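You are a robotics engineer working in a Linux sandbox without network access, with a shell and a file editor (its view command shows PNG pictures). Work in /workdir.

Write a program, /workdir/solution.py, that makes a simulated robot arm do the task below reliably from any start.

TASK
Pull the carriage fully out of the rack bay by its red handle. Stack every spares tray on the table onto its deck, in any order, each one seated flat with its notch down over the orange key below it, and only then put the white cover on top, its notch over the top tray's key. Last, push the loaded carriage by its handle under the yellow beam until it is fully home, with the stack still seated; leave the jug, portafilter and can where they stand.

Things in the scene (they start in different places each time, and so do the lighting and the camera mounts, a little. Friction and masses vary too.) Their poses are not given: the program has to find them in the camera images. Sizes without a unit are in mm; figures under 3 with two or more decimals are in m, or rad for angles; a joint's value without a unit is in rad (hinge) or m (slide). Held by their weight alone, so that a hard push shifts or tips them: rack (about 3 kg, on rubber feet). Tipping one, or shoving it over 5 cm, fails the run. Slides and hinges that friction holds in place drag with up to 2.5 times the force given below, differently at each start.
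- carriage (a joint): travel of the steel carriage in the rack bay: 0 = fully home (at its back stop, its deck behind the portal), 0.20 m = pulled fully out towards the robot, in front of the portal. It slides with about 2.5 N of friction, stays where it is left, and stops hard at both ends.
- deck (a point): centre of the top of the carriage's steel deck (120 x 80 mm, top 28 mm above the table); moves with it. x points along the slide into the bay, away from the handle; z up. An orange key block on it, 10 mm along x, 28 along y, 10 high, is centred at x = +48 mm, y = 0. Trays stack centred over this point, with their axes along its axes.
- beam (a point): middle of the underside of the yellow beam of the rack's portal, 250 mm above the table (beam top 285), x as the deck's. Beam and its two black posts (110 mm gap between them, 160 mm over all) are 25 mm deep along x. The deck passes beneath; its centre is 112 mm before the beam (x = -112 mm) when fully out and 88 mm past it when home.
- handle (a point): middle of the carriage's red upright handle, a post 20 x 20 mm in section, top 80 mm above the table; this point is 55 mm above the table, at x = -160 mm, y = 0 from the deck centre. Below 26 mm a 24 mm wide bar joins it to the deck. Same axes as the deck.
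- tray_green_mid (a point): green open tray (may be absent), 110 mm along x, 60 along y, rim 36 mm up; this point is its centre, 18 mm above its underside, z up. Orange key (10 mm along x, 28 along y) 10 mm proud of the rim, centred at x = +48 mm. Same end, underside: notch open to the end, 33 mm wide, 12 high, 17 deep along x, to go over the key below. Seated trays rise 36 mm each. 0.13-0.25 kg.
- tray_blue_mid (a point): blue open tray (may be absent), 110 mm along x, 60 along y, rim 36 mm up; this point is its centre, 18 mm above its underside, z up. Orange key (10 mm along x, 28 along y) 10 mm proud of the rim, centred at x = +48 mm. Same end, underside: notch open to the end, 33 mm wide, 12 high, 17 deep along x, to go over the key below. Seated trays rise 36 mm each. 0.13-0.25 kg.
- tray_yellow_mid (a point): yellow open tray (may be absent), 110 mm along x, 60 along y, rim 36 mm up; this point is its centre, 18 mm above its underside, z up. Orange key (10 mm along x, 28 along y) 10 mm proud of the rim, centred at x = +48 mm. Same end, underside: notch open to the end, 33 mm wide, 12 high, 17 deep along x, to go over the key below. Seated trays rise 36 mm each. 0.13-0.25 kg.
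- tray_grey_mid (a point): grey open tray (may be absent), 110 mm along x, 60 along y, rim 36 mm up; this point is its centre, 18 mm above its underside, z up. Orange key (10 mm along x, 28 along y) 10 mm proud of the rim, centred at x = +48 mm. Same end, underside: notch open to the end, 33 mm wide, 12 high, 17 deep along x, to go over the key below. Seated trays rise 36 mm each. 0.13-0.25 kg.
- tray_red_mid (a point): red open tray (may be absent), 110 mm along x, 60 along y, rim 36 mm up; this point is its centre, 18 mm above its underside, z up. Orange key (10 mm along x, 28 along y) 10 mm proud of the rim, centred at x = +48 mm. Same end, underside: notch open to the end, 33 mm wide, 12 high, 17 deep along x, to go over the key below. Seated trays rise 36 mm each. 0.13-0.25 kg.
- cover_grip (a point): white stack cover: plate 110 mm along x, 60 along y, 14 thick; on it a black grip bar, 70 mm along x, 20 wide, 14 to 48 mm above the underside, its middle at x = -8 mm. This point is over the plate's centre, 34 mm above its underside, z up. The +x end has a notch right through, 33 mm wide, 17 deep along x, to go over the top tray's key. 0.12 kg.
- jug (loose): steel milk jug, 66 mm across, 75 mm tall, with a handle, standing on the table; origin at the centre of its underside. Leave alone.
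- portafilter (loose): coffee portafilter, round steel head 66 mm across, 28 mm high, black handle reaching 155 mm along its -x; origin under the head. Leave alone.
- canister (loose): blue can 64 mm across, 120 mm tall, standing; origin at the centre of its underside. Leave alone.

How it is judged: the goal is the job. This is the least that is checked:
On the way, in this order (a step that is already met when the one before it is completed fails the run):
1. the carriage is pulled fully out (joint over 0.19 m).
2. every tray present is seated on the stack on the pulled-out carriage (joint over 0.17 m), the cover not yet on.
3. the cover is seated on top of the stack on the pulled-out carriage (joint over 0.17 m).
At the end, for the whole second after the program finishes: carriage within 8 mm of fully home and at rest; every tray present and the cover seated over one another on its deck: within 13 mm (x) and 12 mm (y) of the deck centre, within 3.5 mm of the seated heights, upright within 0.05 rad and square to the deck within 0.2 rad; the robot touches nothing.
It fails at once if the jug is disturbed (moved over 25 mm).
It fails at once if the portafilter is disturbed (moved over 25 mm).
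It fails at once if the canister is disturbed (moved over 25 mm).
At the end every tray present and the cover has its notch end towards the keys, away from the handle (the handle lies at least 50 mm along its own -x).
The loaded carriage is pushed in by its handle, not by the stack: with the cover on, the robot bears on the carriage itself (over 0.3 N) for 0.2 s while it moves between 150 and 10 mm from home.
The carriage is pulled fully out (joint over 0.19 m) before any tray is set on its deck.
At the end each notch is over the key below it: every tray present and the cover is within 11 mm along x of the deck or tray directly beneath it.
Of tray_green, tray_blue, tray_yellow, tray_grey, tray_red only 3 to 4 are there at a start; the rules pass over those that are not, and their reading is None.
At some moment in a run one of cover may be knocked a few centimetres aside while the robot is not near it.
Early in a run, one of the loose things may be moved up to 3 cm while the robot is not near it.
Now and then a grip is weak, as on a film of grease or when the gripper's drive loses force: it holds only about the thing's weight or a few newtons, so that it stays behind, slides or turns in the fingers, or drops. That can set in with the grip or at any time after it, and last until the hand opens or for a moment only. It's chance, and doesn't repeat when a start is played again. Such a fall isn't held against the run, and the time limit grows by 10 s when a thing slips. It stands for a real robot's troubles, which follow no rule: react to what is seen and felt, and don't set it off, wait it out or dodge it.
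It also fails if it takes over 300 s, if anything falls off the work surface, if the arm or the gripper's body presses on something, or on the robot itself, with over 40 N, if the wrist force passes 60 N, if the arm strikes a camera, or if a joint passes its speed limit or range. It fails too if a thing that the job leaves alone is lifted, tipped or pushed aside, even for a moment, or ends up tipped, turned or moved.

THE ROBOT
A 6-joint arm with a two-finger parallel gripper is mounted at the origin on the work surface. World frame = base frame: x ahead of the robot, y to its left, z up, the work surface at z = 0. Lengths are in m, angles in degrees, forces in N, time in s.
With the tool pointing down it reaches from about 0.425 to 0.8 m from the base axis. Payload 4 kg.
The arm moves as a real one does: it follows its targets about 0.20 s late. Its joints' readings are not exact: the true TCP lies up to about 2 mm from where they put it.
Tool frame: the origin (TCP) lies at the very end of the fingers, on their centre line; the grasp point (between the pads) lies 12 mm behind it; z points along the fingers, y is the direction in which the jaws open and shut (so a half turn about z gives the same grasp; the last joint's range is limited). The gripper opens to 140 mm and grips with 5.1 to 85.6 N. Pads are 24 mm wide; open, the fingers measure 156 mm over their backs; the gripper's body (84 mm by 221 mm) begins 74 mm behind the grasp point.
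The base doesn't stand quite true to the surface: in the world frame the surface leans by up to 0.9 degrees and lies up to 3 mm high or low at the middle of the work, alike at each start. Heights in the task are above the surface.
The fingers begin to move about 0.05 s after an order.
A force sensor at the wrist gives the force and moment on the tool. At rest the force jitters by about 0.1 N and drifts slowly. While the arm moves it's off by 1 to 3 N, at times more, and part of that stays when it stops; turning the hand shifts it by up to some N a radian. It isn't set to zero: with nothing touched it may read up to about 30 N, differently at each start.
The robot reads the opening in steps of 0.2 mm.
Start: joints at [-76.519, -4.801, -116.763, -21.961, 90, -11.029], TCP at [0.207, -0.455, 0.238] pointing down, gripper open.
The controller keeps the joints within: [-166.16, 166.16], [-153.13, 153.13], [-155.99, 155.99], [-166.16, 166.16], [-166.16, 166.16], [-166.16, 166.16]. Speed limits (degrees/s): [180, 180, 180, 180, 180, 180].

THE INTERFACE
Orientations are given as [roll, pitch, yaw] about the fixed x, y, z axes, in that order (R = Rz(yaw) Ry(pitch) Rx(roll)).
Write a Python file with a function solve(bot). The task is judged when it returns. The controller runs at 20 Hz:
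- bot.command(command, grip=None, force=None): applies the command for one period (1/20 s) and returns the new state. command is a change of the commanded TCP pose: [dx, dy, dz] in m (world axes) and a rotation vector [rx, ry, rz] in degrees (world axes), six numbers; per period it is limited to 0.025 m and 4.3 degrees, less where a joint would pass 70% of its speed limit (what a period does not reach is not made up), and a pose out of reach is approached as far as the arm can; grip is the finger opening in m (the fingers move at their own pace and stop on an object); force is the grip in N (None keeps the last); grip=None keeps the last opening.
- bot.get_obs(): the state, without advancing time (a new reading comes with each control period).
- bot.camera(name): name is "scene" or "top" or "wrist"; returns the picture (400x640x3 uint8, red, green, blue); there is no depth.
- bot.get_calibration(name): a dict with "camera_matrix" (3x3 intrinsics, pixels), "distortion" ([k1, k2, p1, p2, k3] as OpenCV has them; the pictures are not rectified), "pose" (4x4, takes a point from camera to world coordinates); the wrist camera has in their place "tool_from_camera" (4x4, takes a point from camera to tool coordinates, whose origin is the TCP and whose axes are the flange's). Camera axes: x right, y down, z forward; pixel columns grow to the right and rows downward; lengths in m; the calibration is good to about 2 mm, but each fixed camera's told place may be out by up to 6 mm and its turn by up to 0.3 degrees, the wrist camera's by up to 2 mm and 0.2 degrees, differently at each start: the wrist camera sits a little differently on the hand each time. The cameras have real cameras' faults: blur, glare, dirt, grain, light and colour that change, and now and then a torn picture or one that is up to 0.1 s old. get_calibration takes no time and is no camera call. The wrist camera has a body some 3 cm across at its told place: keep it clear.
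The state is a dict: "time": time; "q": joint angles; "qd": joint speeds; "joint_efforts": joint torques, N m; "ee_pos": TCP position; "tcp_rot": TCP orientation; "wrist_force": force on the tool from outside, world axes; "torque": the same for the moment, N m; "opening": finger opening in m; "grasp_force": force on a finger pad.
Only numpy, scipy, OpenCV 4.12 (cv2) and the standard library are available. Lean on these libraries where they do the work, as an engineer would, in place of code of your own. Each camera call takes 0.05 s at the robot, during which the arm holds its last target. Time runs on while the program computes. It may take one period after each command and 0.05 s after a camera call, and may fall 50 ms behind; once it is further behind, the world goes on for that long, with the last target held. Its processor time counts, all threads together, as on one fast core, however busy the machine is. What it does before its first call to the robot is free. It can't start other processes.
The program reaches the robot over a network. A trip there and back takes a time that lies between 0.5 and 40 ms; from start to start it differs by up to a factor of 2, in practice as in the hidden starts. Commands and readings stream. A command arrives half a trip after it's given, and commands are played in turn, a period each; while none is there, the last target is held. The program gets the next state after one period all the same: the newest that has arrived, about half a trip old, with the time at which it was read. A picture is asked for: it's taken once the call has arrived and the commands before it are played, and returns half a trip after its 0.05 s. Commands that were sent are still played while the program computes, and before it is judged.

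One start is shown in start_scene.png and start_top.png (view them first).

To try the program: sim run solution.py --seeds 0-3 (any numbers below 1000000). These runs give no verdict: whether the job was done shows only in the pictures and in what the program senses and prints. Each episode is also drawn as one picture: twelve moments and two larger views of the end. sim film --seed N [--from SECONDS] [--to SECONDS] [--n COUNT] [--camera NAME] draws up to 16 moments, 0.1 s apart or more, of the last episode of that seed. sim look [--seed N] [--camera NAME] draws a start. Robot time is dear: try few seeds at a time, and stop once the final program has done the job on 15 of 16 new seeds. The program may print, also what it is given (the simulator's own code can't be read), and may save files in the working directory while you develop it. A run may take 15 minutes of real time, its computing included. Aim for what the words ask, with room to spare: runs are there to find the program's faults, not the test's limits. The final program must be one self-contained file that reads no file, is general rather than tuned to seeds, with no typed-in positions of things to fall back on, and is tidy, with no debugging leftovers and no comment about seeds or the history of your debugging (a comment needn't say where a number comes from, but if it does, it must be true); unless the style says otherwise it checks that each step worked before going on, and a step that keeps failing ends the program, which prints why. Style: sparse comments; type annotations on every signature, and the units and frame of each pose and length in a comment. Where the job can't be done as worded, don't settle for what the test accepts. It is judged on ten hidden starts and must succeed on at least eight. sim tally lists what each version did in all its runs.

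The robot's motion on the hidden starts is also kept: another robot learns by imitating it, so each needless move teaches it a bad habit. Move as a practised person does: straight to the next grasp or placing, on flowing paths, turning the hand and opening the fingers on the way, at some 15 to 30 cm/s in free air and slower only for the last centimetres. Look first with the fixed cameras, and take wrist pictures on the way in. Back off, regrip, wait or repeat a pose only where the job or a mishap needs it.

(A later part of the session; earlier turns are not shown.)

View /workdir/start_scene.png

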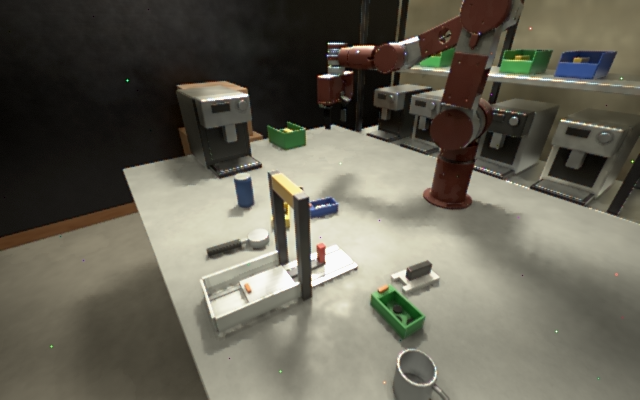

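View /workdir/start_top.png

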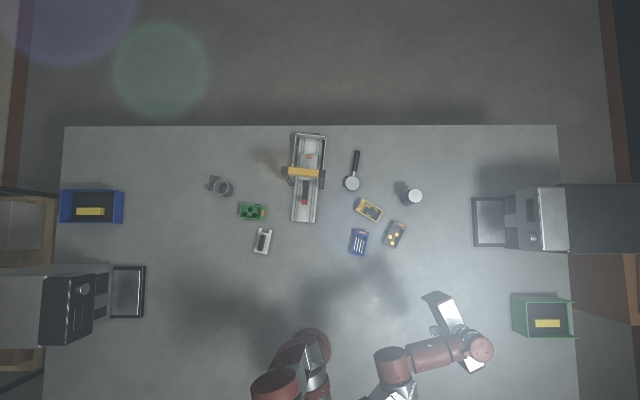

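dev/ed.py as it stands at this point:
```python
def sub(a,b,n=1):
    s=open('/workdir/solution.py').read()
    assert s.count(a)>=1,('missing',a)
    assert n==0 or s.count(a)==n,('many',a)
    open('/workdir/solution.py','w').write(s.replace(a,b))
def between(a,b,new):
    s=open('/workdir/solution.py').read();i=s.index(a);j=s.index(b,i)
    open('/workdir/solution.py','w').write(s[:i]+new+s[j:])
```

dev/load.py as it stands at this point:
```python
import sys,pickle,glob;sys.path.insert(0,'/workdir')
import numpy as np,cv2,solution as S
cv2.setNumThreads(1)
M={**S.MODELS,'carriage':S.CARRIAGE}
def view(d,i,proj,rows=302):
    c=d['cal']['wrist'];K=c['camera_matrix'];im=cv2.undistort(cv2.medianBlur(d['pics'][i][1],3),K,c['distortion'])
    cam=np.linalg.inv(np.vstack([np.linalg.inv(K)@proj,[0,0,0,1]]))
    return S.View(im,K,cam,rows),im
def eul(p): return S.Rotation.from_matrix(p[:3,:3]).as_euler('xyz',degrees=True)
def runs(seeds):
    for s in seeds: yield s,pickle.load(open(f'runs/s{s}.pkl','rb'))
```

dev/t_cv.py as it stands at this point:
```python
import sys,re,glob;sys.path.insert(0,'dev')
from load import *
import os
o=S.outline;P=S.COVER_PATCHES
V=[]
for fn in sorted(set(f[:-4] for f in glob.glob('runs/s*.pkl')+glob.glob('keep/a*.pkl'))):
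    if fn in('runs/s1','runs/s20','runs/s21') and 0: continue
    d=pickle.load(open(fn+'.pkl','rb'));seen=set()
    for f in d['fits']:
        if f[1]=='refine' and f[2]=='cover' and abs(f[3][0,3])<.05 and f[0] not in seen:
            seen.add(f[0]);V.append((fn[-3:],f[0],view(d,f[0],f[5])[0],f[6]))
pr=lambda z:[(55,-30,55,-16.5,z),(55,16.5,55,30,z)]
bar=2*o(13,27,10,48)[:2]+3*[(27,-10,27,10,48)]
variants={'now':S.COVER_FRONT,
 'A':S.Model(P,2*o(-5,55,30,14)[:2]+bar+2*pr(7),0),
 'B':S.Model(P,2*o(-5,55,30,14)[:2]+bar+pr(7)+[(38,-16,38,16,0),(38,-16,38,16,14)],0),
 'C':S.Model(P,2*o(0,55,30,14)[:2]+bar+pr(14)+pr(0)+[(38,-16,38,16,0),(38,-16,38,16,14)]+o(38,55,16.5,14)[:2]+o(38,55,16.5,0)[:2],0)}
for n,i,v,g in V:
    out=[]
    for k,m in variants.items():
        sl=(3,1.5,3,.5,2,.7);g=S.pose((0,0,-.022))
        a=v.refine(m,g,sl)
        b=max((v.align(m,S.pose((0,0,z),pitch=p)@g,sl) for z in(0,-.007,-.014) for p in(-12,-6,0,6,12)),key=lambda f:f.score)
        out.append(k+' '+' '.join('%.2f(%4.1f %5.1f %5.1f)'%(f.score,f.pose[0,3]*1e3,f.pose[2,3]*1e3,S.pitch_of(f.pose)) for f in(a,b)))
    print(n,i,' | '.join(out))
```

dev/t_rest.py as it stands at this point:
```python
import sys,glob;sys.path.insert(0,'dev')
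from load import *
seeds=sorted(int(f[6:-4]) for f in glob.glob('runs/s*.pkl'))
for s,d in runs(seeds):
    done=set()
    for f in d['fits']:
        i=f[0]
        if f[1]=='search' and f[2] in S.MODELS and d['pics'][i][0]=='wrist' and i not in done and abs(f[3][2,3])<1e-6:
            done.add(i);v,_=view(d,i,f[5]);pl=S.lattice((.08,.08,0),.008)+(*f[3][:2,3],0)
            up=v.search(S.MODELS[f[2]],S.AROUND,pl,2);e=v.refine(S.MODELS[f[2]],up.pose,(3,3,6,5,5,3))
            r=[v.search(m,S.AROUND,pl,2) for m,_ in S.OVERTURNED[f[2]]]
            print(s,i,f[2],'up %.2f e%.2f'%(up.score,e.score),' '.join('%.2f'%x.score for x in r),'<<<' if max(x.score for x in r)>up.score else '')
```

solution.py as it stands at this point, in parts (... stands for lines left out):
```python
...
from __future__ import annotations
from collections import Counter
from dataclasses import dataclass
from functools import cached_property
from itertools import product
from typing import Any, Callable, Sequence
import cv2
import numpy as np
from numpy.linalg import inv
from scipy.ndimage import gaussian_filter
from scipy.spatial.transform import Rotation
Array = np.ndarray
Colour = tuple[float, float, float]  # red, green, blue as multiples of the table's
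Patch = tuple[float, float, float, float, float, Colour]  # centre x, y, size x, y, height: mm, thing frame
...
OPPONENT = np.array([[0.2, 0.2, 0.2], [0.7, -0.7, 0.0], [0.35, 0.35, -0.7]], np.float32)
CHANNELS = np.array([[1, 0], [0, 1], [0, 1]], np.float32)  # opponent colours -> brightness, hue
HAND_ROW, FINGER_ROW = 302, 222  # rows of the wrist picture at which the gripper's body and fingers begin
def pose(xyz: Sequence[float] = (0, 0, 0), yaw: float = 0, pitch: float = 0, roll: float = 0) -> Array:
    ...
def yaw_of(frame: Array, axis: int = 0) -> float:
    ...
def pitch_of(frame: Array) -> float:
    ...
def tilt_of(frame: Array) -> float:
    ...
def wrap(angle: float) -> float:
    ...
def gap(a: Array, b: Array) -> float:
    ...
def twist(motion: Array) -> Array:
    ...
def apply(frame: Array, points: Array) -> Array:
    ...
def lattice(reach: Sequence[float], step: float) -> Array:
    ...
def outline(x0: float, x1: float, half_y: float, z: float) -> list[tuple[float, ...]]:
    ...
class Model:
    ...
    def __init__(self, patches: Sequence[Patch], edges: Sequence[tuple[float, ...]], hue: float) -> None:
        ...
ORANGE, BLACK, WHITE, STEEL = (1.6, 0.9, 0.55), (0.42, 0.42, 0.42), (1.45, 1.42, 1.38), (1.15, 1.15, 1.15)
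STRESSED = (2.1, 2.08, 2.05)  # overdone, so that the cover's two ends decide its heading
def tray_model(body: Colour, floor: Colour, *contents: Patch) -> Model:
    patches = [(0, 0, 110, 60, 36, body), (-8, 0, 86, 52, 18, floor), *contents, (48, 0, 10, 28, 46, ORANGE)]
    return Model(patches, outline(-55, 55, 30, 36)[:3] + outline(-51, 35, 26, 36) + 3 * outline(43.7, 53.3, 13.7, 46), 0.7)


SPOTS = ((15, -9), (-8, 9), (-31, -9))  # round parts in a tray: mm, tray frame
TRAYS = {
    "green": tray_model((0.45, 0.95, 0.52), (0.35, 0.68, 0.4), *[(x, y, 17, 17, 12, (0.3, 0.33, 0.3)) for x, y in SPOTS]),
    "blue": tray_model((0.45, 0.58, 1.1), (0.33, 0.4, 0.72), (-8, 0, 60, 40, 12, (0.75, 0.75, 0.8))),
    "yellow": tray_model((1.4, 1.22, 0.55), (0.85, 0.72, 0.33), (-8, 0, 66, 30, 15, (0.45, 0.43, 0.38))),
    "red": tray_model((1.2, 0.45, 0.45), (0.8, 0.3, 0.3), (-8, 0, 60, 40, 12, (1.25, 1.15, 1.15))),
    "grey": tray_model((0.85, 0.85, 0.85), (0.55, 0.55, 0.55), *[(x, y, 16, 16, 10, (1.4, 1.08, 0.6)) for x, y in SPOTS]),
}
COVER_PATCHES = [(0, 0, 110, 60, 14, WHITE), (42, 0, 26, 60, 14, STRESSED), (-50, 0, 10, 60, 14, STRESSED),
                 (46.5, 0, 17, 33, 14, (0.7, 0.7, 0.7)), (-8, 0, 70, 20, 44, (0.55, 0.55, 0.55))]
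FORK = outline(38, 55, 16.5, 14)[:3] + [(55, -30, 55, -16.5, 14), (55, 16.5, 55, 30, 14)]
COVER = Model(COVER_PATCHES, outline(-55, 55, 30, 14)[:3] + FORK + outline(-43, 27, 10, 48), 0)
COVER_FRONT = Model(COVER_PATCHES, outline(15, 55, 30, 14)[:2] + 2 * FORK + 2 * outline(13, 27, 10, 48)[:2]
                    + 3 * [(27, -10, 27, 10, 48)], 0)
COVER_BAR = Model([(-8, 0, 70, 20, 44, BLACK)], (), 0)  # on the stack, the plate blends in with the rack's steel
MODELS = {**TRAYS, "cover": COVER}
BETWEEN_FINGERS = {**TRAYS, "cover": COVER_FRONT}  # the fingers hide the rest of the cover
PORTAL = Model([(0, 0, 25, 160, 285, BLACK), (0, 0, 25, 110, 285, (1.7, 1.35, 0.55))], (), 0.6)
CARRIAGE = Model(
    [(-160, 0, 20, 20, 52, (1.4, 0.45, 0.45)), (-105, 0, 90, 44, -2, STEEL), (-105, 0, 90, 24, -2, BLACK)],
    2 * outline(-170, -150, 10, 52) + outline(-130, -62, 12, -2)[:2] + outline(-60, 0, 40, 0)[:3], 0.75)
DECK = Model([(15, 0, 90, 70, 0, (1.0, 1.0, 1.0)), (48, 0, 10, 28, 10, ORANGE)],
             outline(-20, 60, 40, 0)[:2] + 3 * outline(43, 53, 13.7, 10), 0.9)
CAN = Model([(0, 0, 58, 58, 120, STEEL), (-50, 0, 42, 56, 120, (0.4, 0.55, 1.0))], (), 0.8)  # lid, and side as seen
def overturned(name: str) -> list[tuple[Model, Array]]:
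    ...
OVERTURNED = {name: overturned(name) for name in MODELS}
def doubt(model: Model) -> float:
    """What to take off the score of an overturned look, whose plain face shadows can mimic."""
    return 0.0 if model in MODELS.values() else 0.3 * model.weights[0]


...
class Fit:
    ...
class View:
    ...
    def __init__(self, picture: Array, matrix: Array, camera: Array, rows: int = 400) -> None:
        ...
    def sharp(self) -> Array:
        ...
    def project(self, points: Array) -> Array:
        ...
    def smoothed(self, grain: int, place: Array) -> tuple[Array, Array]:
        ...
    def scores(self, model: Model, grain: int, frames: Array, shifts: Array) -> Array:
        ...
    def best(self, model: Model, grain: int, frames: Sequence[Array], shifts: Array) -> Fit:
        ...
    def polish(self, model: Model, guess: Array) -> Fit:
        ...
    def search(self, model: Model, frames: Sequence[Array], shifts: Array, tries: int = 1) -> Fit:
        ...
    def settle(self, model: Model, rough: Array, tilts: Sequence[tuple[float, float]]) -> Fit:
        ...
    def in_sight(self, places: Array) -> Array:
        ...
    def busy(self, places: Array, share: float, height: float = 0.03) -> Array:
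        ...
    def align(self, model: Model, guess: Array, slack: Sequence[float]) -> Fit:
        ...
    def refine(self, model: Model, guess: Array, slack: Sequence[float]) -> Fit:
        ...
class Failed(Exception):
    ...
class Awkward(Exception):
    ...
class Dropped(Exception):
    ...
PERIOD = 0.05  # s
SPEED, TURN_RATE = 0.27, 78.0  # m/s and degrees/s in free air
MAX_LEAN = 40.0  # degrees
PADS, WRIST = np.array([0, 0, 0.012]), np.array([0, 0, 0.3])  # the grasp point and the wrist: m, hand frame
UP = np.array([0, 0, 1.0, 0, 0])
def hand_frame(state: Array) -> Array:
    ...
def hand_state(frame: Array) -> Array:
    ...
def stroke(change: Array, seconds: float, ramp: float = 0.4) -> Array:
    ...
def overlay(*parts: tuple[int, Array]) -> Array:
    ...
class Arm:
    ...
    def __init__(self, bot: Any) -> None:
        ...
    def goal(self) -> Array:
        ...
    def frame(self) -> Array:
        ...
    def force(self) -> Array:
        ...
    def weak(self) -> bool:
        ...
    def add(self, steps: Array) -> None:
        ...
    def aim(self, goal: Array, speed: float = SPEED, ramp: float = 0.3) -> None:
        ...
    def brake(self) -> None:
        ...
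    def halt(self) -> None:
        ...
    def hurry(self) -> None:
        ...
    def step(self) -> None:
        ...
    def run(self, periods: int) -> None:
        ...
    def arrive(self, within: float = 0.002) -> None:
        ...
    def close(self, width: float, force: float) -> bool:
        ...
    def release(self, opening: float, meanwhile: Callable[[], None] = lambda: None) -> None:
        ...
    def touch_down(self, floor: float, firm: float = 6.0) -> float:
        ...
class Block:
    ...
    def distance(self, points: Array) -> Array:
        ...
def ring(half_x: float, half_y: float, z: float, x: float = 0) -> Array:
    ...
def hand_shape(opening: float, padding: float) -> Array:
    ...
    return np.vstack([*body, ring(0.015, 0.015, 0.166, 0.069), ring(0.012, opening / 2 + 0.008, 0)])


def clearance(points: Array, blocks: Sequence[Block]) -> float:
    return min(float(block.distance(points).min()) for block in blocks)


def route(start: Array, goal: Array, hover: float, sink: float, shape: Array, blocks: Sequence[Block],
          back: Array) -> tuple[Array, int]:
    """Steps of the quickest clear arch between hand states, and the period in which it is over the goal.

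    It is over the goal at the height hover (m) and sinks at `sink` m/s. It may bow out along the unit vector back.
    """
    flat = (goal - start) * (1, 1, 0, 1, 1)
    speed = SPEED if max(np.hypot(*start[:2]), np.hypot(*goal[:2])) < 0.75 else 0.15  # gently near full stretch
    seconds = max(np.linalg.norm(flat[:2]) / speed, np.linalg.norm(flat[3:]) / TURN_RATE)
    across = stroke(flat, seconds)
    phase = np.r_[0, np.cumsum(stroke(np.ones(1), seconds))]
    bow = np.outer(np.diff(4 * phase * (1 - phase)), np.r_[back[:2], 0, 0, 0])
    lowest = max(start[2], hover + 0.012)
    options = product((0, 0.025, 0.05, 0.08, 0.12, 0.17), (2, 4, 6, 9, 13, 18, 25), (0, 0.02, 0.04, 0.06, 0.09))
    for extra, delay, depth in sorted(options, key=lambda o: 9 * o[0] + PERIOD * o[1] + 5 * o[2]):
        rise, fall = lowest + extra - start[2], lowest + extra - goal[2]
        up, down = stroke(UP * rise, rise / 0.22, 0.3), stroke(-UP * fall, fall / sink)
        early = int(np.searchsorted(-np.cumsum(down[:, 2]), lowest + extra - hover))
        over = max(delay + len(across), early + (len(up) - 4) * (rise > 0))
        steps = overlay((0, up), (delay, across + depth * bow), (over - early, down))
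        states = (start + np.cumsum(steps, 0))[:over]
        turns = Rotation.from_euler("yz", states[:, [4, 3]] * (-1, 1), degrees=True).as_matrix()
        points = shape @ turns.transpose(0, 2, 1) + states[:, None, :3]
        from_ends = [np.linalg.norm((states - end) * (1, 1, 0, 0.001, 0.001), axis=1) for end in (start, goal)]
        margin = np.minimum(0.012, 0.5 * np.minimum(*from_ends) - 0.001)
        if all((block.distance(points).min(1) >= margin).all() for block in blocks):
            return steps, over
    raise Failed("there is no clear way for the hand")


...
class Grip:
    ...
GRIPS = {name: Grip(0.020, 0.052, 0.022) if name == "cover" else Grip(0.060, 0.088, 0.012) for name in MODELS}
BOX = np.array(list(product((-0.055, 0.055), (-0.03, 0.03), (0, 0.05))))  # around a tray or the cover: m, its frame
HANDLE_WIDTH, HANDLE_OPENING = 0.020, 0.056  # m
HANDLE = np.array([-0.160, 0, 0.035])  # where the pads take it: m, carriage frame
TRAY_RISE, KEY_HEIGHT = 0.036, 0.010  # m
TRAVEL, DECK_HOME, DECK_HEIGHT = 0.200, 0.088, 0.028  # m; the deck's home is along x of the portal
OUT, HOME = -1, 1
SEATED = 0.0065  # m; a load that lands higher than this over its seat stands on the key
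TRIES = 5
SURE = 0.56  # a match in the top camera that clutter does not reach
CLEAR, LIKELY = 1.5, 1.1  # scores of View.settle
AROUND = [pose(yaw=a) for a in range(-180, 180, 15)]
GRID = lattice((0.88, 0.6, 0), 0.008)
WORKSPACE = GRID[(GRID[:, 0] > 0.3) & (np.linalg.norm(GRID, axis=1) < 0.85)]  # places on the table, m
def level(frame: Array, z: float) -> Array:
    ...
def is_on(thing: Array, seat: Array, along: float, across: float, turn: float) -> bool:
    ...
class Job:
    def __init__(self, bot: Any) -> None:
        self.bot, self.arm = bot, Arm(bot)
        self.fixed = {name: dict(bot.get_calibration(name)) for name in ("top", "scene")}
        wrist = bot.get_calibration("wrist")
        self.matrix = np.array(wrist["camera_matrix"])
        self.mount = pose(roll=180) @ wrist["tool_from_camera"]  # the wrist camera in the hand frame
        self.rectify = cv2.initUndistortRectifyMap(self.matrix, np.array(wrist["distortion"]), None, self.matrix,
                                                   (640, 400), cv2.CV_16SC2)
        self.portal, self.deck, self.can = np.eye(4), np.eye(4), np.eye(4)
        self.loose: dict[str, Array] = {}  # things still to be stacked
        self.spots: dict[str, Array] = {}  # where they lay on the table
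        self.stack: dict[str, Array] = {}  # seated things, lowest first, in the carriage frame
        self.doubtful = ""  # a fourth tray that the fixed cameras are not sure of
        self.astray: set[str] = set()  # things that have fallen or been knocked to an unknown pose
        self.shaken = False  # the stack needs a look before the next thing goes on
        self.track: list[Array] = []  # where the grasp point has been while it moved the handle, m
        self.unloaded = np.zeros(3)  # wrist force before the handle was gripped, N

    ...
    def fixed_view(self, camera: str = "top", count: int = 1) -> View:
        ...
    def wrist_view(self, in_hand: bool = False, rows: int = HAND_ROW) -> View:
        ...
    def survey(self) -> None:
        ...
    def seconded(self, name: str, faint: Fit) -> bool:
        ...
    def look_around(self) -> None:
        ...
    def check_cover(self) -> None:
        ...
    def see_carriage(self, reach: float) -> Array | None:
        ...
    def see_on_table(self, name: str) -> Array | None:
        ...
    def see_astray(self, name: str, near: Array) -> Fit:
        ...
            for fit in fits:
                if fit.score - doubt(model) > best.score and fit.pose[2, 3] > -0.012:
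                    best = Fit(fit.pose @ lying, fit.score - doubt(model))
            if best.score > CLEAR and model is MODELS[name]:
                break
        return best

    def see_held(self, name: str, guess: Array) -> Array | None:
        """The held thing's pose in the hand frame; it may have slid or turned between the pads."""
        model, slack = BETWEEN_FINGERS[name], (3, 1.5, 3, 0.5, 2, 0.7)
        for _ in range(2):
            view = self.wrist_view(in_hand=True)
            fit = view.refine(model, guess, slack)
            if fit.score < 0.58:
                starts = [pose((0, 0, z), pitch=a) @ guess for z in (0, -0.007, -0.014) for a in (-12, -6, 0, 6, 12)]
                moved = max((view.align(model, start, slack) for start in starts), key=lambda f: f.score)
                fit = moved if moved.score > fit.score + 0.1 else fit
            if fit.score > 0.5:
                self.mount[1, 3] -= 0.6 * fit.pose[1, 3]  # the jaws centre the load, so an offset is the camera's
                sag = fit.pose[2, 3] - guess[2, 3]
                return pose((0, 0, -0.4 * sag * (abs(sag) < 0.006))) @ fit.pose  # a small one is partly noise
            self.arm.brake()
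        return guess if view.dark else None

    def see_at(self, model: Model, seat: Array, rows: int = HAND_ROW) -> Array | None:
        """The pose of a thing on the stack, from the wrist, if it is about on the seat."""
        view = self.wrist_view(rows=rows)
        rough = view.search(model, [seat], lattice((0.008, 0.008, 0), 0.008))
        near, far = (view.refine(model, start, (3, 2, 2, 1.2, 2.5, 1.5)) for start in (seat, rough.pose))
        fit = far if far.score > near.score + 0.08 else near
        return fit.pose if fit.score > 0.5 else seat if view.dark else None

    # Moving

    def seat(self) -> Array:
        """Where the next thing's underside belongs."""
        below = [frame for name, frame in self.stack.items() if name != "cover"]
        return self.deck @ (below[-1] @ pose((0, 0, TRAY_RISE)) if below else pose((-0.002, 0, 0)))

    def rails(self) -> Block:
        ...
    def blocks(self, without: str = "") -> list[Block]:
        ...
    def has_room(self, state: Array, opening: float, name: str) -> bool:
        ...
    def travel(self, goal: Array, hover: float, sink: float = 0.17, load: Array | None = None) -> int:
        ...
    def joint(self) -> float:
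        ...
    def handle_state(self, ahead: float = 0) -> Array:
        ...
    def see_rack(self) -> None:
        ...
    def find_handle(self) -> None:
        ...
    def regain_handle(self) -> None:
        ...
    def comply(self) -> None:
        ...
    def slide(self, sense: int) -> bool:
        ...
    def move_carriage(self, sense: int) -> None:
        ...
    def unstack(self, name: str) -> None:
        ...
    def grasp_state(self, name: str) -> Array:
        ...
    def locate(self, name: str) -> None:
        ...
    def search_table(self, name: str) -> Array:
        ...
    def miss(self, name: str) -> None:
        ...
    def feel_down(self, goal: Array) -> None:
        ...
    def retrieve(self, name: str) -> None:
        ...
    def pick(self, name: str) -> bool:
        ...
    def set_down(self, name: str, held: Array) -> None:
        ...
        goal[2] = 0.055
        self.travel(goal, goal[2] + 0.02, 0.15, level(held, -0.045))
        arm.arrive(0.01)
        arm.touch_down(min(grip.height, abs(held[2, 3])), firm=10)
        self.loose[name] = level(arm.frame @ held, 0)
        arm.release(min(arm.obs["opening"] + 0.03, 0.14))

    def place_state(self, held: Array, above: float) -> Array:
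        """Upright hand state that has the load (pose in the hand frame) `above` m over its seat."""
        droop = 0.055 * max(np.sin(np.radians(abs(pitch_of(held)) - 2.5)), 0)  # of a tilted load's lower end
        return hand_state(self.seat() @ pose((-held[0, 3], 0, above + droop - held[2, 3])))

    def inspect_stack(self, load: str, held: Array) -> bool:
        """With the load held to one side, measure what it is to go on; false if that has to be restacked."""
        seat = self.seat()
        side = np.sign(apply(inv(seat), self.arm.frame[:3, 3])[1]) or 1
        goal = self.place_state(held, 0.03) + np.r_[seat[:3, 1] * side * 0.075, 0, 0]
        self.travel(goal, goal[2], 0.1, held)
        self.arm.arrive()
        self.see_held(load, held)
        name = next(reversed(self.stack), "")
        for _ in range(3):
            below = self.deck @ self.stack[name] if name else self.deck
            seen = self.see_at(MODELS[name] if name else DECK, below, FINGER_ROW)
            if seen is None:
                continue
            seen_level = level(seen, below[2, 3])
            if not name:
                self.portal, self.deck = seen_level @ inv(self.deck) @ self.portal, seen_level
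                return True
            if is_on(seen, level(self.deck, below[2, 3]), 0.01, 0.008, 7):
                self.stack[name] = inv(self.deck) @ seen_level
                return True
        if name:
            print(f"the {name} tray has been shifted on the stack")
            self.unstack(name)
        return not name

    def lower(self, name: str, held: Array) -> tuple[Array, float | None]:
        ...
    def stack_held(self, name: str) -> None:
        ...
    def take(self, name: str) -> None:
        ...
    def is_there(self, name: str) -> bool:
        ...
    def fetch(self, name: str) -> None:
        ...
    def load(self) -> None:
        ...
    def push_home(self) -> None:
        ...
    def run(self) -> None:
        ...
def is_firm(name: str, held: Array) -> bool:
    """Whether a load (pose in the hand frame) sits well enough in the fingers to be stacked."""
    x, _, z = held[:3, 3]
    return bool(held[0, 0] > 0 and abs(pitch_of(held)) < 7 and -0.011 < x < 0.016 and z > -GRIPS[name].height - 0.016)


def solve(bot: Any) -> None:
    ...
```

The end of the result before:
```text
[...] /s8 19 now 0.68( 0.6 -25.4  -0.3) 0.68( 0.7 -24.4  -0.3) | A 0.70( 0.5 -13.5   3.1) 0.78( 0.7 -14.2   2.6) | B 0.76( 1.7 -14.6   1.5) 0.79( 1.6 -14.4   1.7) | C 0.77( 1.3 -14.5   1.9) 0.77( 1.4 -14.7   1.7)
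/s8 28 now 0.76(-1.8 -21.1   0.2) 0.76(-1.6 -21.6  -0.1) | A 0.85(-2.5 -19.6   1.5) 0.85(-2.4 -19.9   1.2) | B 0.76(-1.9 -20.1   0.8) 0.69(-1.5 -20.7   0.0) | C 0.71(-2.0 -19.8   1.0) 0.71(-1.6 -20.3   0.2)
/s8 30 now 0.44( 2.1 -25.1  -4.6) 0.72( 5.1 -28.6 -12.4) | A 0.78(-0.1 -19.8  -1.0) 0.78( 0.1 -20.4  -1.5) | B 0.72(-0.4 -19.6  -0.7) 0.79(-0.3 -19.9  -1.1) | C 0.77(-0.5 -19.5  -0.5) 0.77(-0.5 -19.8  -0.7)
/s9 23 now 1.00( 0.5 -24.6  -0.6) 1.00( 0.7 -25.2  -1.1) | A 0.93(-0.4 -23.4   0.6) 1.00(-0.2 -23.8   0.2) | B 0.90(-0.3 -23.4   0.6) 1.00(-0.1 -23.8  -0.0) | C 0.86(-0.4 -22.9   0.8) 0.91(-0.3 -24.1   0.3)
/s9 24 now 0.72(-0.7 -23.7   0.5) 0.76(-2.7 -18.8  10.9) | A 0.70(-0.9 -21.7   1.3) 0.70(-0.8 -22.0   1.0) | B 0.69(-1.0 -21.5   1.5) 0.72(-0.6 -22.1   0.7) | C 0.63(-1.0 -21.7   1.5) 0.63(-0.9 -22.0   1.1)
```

```bash
cd /workdir && cat > dev/t_cv2.py <<'E'
exec(open('dev/t_cv.py').read().split("for n,i,v,g in V")[0])
B=[];m=variants['B']
for n,i,v,g in V:
    if (n,i) in(('/s8',19),('/s1',29),('/s4',27),('/s1',27),('s11',29),('/s6',32)):
        f=v.refine(m,S.pose((0,0,-.022)),(3,1.5,3,.5,2,.7))
        im=np.clip(v.picture*(110/np.median(v.picture)),0,255).astype('u1')[90:300,220:420,::-1];im=cv2.resize(im,None,fx=3,fy=3,interpolation=cv2.INTER_CUBIC)
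        for u in v.project(S.apply(f.pose,m.edges[:,::3])).reshape(-1,2): cv2.circle(im,tuple(((u-(220,90)+.5)*3).astype(int)),1,(255,0,255),-1)
        cv2.putText(im,f'{n} {i}',(5,20),0,.7,(0,255,255),2);B.append(im)
cv2.imwrite('m.png',np.vstack([np.hstack(B[:3]),np.hstack(B[3:6])]))
E
python3 dev/t_cv2.py
```

View /workdir/m.png

```text
/workdir/dev/t_cv2.py:6: RuntimeWarning: divide by zero encountered in scalar divide
  im=np.clip(v.picture*(110/np.median(v.picture)),0,255).astype('u1')[90:300,220:420,::-1];im=cv2.resize(im,None,fx=3,fy=3,interpolation=cv2.INTER_CUBIC)
/workdir/dev/t_cv2.py:6: RuntimeWarning: invalid value encountered in multiply
  im=np.clip(v.picture*(110/np.median(v.picture)),0,255).astype('u1')[90:300,220:420,::-1];im=cv2.resize(im,None,fx=3,fy=3,interpolation=cv2.INTER_CUBIC)
/workdir/dev/t_cv2.py:6: RuntimeWarning: invalid value encountered in cast
  im=np.clip(v.picture*(110/np.median(v.picture)),0,255).astype('u1')[90:300,220:420,::-1];im=cv2.resize(im,None,fx=3,fy=3,interpolation=cv2.INTER_CUBIC)
```

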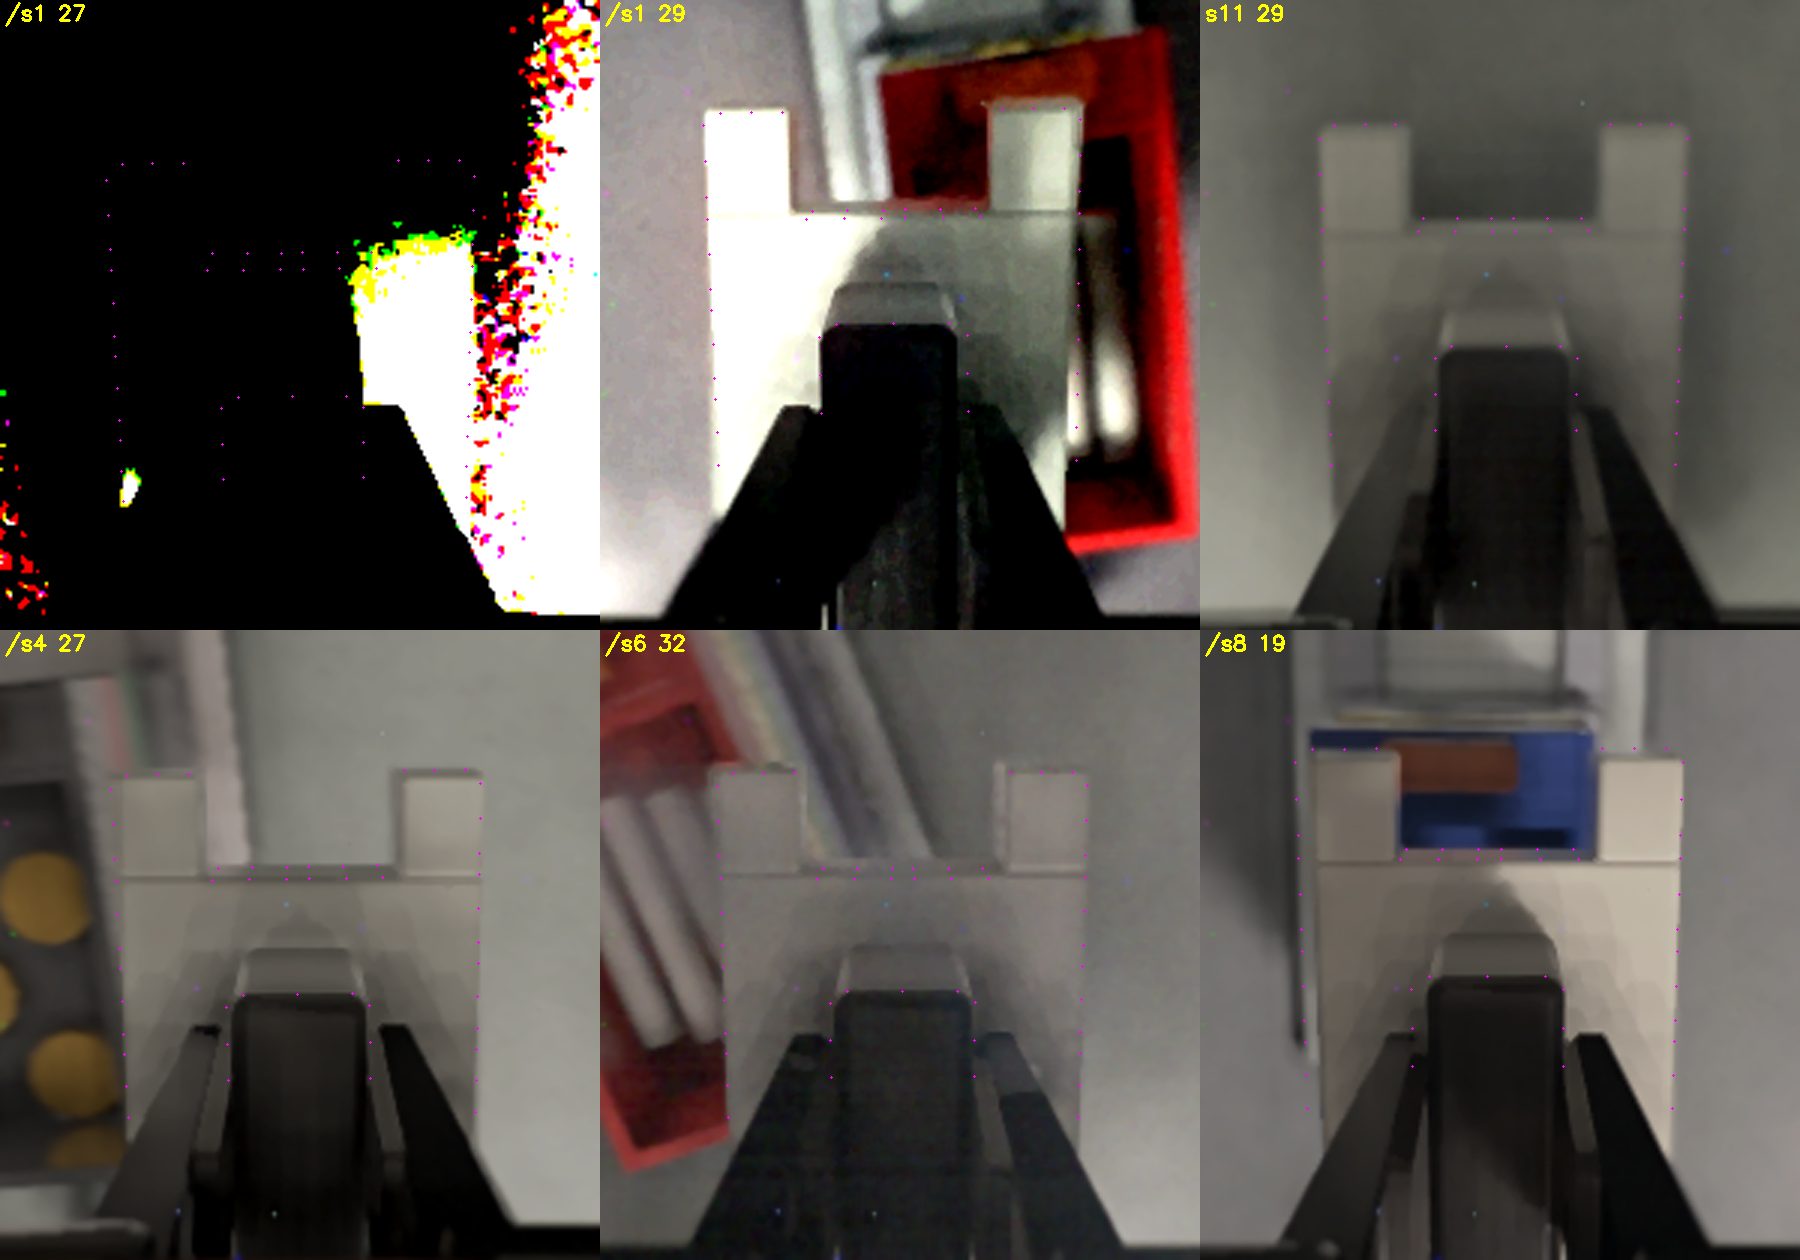

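```bash
cd /workdir && cat > dev/e9.py <<'E'
import sys;sys.path.insert(0,'dev')
from ed import *
between('FORK = ','COVER_BAR =','''PRONGS = [(55, -30, 55, -16.5), (55, 16.5, 55, 30)]
COVER = Model(COVER_PATCHES, outline(-55, 55, 30, 14)[:3] + outline(38, 55, 16.5, 14)[:3] + outline(-43, 27, 10, 48)
              + [(*tip, 14) for tip in PRONGS], 0)
COVER_FRONT = Model(COVER_PATCHES, 2 * outline(-5, 55, 30, 14)[:2] + 2 * outline(13, 27, 10, 48)[:2]
                    + 3 * [(27, -10, 27, 10, 48)] + [(*tip, 7) for tip in PRONGS]
                    + [(38, -16, 38, 16, z) for z in (0, 14)], 0)
''')
between('    def see_held(','    def see_at(','''    def see_held(self, name: str, guess: Array) -> Array | None:
        """The held thing's pose in the hand frame; it may have slid down or turned between the pads."""
        model, slack = BETWEEN_FINGERS[name], (3, self.mount_slack, 3, 0.3, 2, 0.3)

        def best(starts: Sequence[Array]) -> Fit:
            fits = [view.align(model, start @ guess, slack) for start in starts]
            return max((Fit(f.pose, f.score - 40 * max(f.pose[2, 3] - guess[2, 3] - 0.002, 0)) for f in fits),
                       key=lambda f: f.score)

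        for _ in range(3):
            view = self.wrist_view(in_hand=True)
            if view.dark:
                continue
            fit = best([pose((x, 0, z)) for x, z in ((0, 0), (0.002, 0), (-0.002, 0), (0, -0.003))])
            if fit.score < 0.62:
                moved = best([pose((0, 0, z), pitch=a) for z in (0, -0.007, -0.014) for a in (-12, -6, 0, 6, 12, 18)])
                fit = moved if moved.score > fit.score + 0.15 else fit
            if fit.score > 0.48:
                if fit.score > 0.6:  # the jaws centre the load, so an offset is the camera's
                    self.mount[1, 3] -= 0.7 * fit.pose[1, 3]
                    self.mount_slack = max(self.mount_slack / 2, 0.4)
                sag = fit.pose[2, 3] - guess[2, 3]
                return pose((0, -fit.pose[1, 3], -0.4 * sag * (sag > -0.006))) @ fit.pose  # a small sag is partly noise
            self.arm.brake()
        return guess if view.dark else None

''')
sub('''        self.rectify =''','''        self.mount_slack = 1.5  # how far that may still be out sideways, mm
        self.rectify =''')
between('    def place_state(','    def inspect_stack(','''    def place_state(self, held: Array, above: float) -> Array:
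        """Hand state that has the load (pose in the hand frame) `above` m over its seat.

        The hand leans to level a load that hangs notch down; the beam does not let it lean the other way.
        """
        pitch = pitch_of(held)
        lean = pitch * (pitch > 4)
        droop = 0.055 * max(np.sin(np.radians(abs(pitch - lean) - 2.5)), 0)  # of the lower end
        return hand_state(self.seat() @ pose((0, 0, above + droop)) @ inv(pose(held[:3, 3] * (1, 0, 1), pitch=lean)))

''')
sub("held[0, 0] > 0 and abs(pitch_of(held)) < 7 and","held[0, 0] > 0 and -8 < pitch_of(held) < 20 and")
sub('''        if all((block.distance(points).min(1) >= margin).all() for block in blocks):''',
'''        if stretch(states) < 0.985 and all((block.distance(points).min(1) >= margin).all() for block in blocks):''')
sub('''def route(''','''def stretch(states: Array) -> float:
    """The greatest share of the upper arm's and forearm's length that upright hand states need."""
    out = np.sqrt(states[:, 0] ** 2 + states[:, 1] ** 2 - 0.096 ** 2)
    return float(np.hypot(out - 0.227, states[:, 2] - 0.041).max() / 0.628)


def route(''')
sub('''    return 0.0 if model in MODELS.values() else 0.3 * model.weights[0]''','''    return 0.0 if model in MODELS.values() else 0.15 + 0.15 * model.weights[0]''')
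sub('''"""What to take off the score of an overturned look, whose plain face shadows can mimic."""''','''"""What to take off the score of an overturned look: any oblong fits its plain face, a shadow too."""''')
E
python3 dev/e9.py && cat > dev/t_held.py <<'E'
import sys,re,glob;sys.path.insert(0,'dev')
from load import *
class A:
    def brake(s): pass
class J(S.Job):
    def __init__(s): s.arm=A()
    def wrist_view(s,**k):
        v=view(s.d,s.i,s.d['cal']['wrist']['camera_matrix']@np.linalg.inv(s.mount)[:3])[0];return v
for fn in sorted(set(f[:-4] for f in glob.glob('runs/s*.pkl')+glob.glob('keep/a*.pkl'))):
    d=pickle.load(open(fn+'.pkl','rb'));seen=set();j=J();j.d=d;j.mount=S.pose(roll=180)@d['cal']['wrist']['tool_from_camera'];j.mount_slack=1.5;o=[]
    for f in d['fits']:
        if f[1]=='refine' and f[2] in S.MODELS and abs(f[3][0,3])<.05 and f[0] not in seen:
            seen.add(f[0]);j.i=f[0];r=j.see_held(f[2],S.pose((0,0,-S.GRIPS[f[2]].height)))
            o.append(f[2][:3]+(' None' if r is None else '(%.0f %.0f p%.0f)'%(r[0,3]*1e3,r[2,3]*1e3,S.pitch_of(r))))
    print(fn[-3:],' '.join(o))
E
python3 dev/t_held.py; python3 dev/t_ast.py keep/b23 keep/b22 keep/a23 keep/a20
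```

```text
a20 gre(-1 -11 p1) gre(-0 -11 p-0) yel None yel(0 -12 p-0) yel(1 -12 p-1) gre(0 -12 p-0) gre(-6 -27 p2) yel(1 -12 p-1) red(1 -13 p0) cov(0 -22 p1)
a21 yel(0 -11 p1) yel(1 -11 p0) gre None gre None gre(-0 -11 p-1) gre(-1 -11 p1) red(-0 -13 p1) cov(-2 -21 p8)
a22 red(0 -12 p-0) red(-1 -11 p1) gre(-1 -14 p0) blu(-1 -13 p1) blu(-4 -26 p2)
a23 gre(8 -11 p1) yel None yel(-0 -11 p0) yel(-1 -12 p1) red(0 -12 p-0) red(-3 -29 p1)
/s1 gre(0 -13 p0) gre(0 -12 p1) yel(0 -12 p-0) yel(0 -12 p-0) blu(0 -12 p-0) blu(-0 -14 p-1) red(0 -13 p1) red(1 -13 p0) cov(0 -22 p-0) cov(2 -23 p2) cov(3 -23 p1)
s11 blu(-0 -13 p1) blu(-1 -14 p1) gre(1 -14 p2) gre(1 -14 p3) yel(-2 -13 p1) yel(-2 -13 p1) red(-1 -13 p1) red(-1 -14 p1) cov(0 -24 p-0) cov(-1 -23 p2)
s20 gre(-1 -11 p1) gre(-0 -11 p-0) yel None yel(0 -12 p-0) yel(1 -12 p-1) gre(0 -12 p-0) gre(-6 -27 p2) yel(1 -12 p-1) red(1 -13 p0) cov(0 -22 p1)
s21 yel(0 -11 p1) yel(1 -11 p0) gre None gre None gre(-0 -11 p-1) gre(-1 -11 p1) red(-0 -13 p1) cov(-2 -21 p8)
s22 red(-2 -12 p1) red(-1 -12 p1) gre(-7 -29 p7) gre(1 -9 p-2) gre(0 -9 p-0) blu(-1 -13 p1) blu(-4 -26 p2) gre(-0 -19 p3) gre(-0 -19 p4) cov(-2 -24 p1)
s23 gre(-1 -9 p0) gre(-1 -10 p1) yel None yel(-0 -11 p0) yel(-0 -12 p0) red(-4 -15 p9)
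/s3 gre(2 -13 p-1) gre(1 -13 p0) gre(-2 -12 p1) gre(-1 -12 p1) yel(-1 -12 p1) yel(-1 -12 p1) blu(-1 -36 p1) blu(-2 -12 p0) blu(-2 -12 p1) cov(-0 -21 p0) cov(0 -21 p0)
/s4 gre(0 -14 p0) gre(0 -14 p0) red(-1 -13 p1) red(-1 -15 p2) gre(2 -14 p1) gre(2 -14 p1) cov(-2 -21 p1) cov(-2 -22 p8)
/s6 blu(1 -12 p1) blu(1 -13 p1) gre(0 -11 p0) gre(1 -12 p-0) yel(2 -12 p1) yel(1 -15 p4) red(-3 -12 p2) red(-2 -13 p0) cov(-1 -21 p0) cov(-3 -22 p2)
/s8 gre(1 -12 p-2) yel(-1 -14 p1) blu(2 -13 p1) cov(2 -18 p1) cov(-2 -21 p1) cov(-0 -21 p-1)
/s9 gre(0 -13 p0) gre(1 -14 p-1) red(-1 -12 p2) red(0 -12 p-0) blu(1 -13 p1) blu(1 -13 p0) cov(-0 -23 p1) cov(-1 -22 p1)
b23 8 green 1.53 [ 553. -103.    4.] [ 1. -1. 32.] 0.1s
b23 16 yellow 1.62 [584. -15.  67.] [ 0.  0. -9.] 0.5s
b23 24 red 1.27 [600.  11.  98.] [ 3.  1. -4.] 1.1s
b22 8 red 1.64 [545. 102.   0.] [-1.  0.  7.] 0.1s
b22 16 grey 1.34 [578. -14.  61.] [-2.  6.  9.] 1.1s
b22 28 green 1.70 [ 517. -122.   42.] [178.  -5.  -9.] 1.1s
b22 29 green 1.69 [ 517. -122.   40.] [178.  -3.  -9.] 1.1s
b22 31 green 1.69 [ 453. -240.   32.] [ 90.   2. 170.] 0.6s
b22 32 green 1.58 [ 455. -214.    0.] [ -0.  -3. 169.] 0.1s
a23 8 green 1.76 [ 478. -361.    4.] [ 1. -1. 47.] 0.1s
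a23 15 yellow 1.61 [592. -12.  67.] [ 0.  0. -9.] 0.5s
a23 28 cover 1.13 [522. 168.  41.] [114.   1.  71.] 1.1s
a23 29 cover 1.40 [516. 160.  37.] [117.  -2.  70.] 0.9s
a23 30 cover 1.01 [431.  -6.  10.] [ 33.   3. 162.] 0.6s
a23 31 cover 1.12 [533. 126.  21.] [32. 14. 75.] 1.0s
a23 32 cover 1.05 [531. -17.  19.] [   4.   -4. -107.] 0.5s
a23 33 cover 1.02 [480. -66.  49.] [-174.    6. -107.] 0.5s
a20 9 grey 1.28 [ 542. -123.   -2.] [-1.  2.  8.] 1.1s
a20 10 grey 1.40 [ 541. -120.   -5.] [2. 4. 8.] 1.0s
a20 19 yellow 1.67 [569. -57.  14.] [35.  2.  1.] 0.5s
a20 20 yellow 1.52 [570. -55.  16.] [35.  1.  1.] 0.4s
a20 21 yellow 1.46 [570. -55.  16.] [36.  1.  1.] 1.1s
a20 25 yellow 1.51 [570. -55.  15.] [35.  1.  1.] 0.4s
a20 26 yellow 1.57 [569. -55.  16.] [36.  2.  1.] 0.4s
a20 30 yellow 1.55 [570. -55.  16.] [35.  1.  1.] 0.4s
a20 31 yellow 1.51 [568. -56.  10.] [35.  4.  1.] 0.4s
a20 36 yellow 1.64 [ 448. -220.    2.] [ 1. -2. 71.] 0.1s
a20 42 grey 1.53 [595.  12.  33.] [  3.  -0. -11.] 0.5s
```

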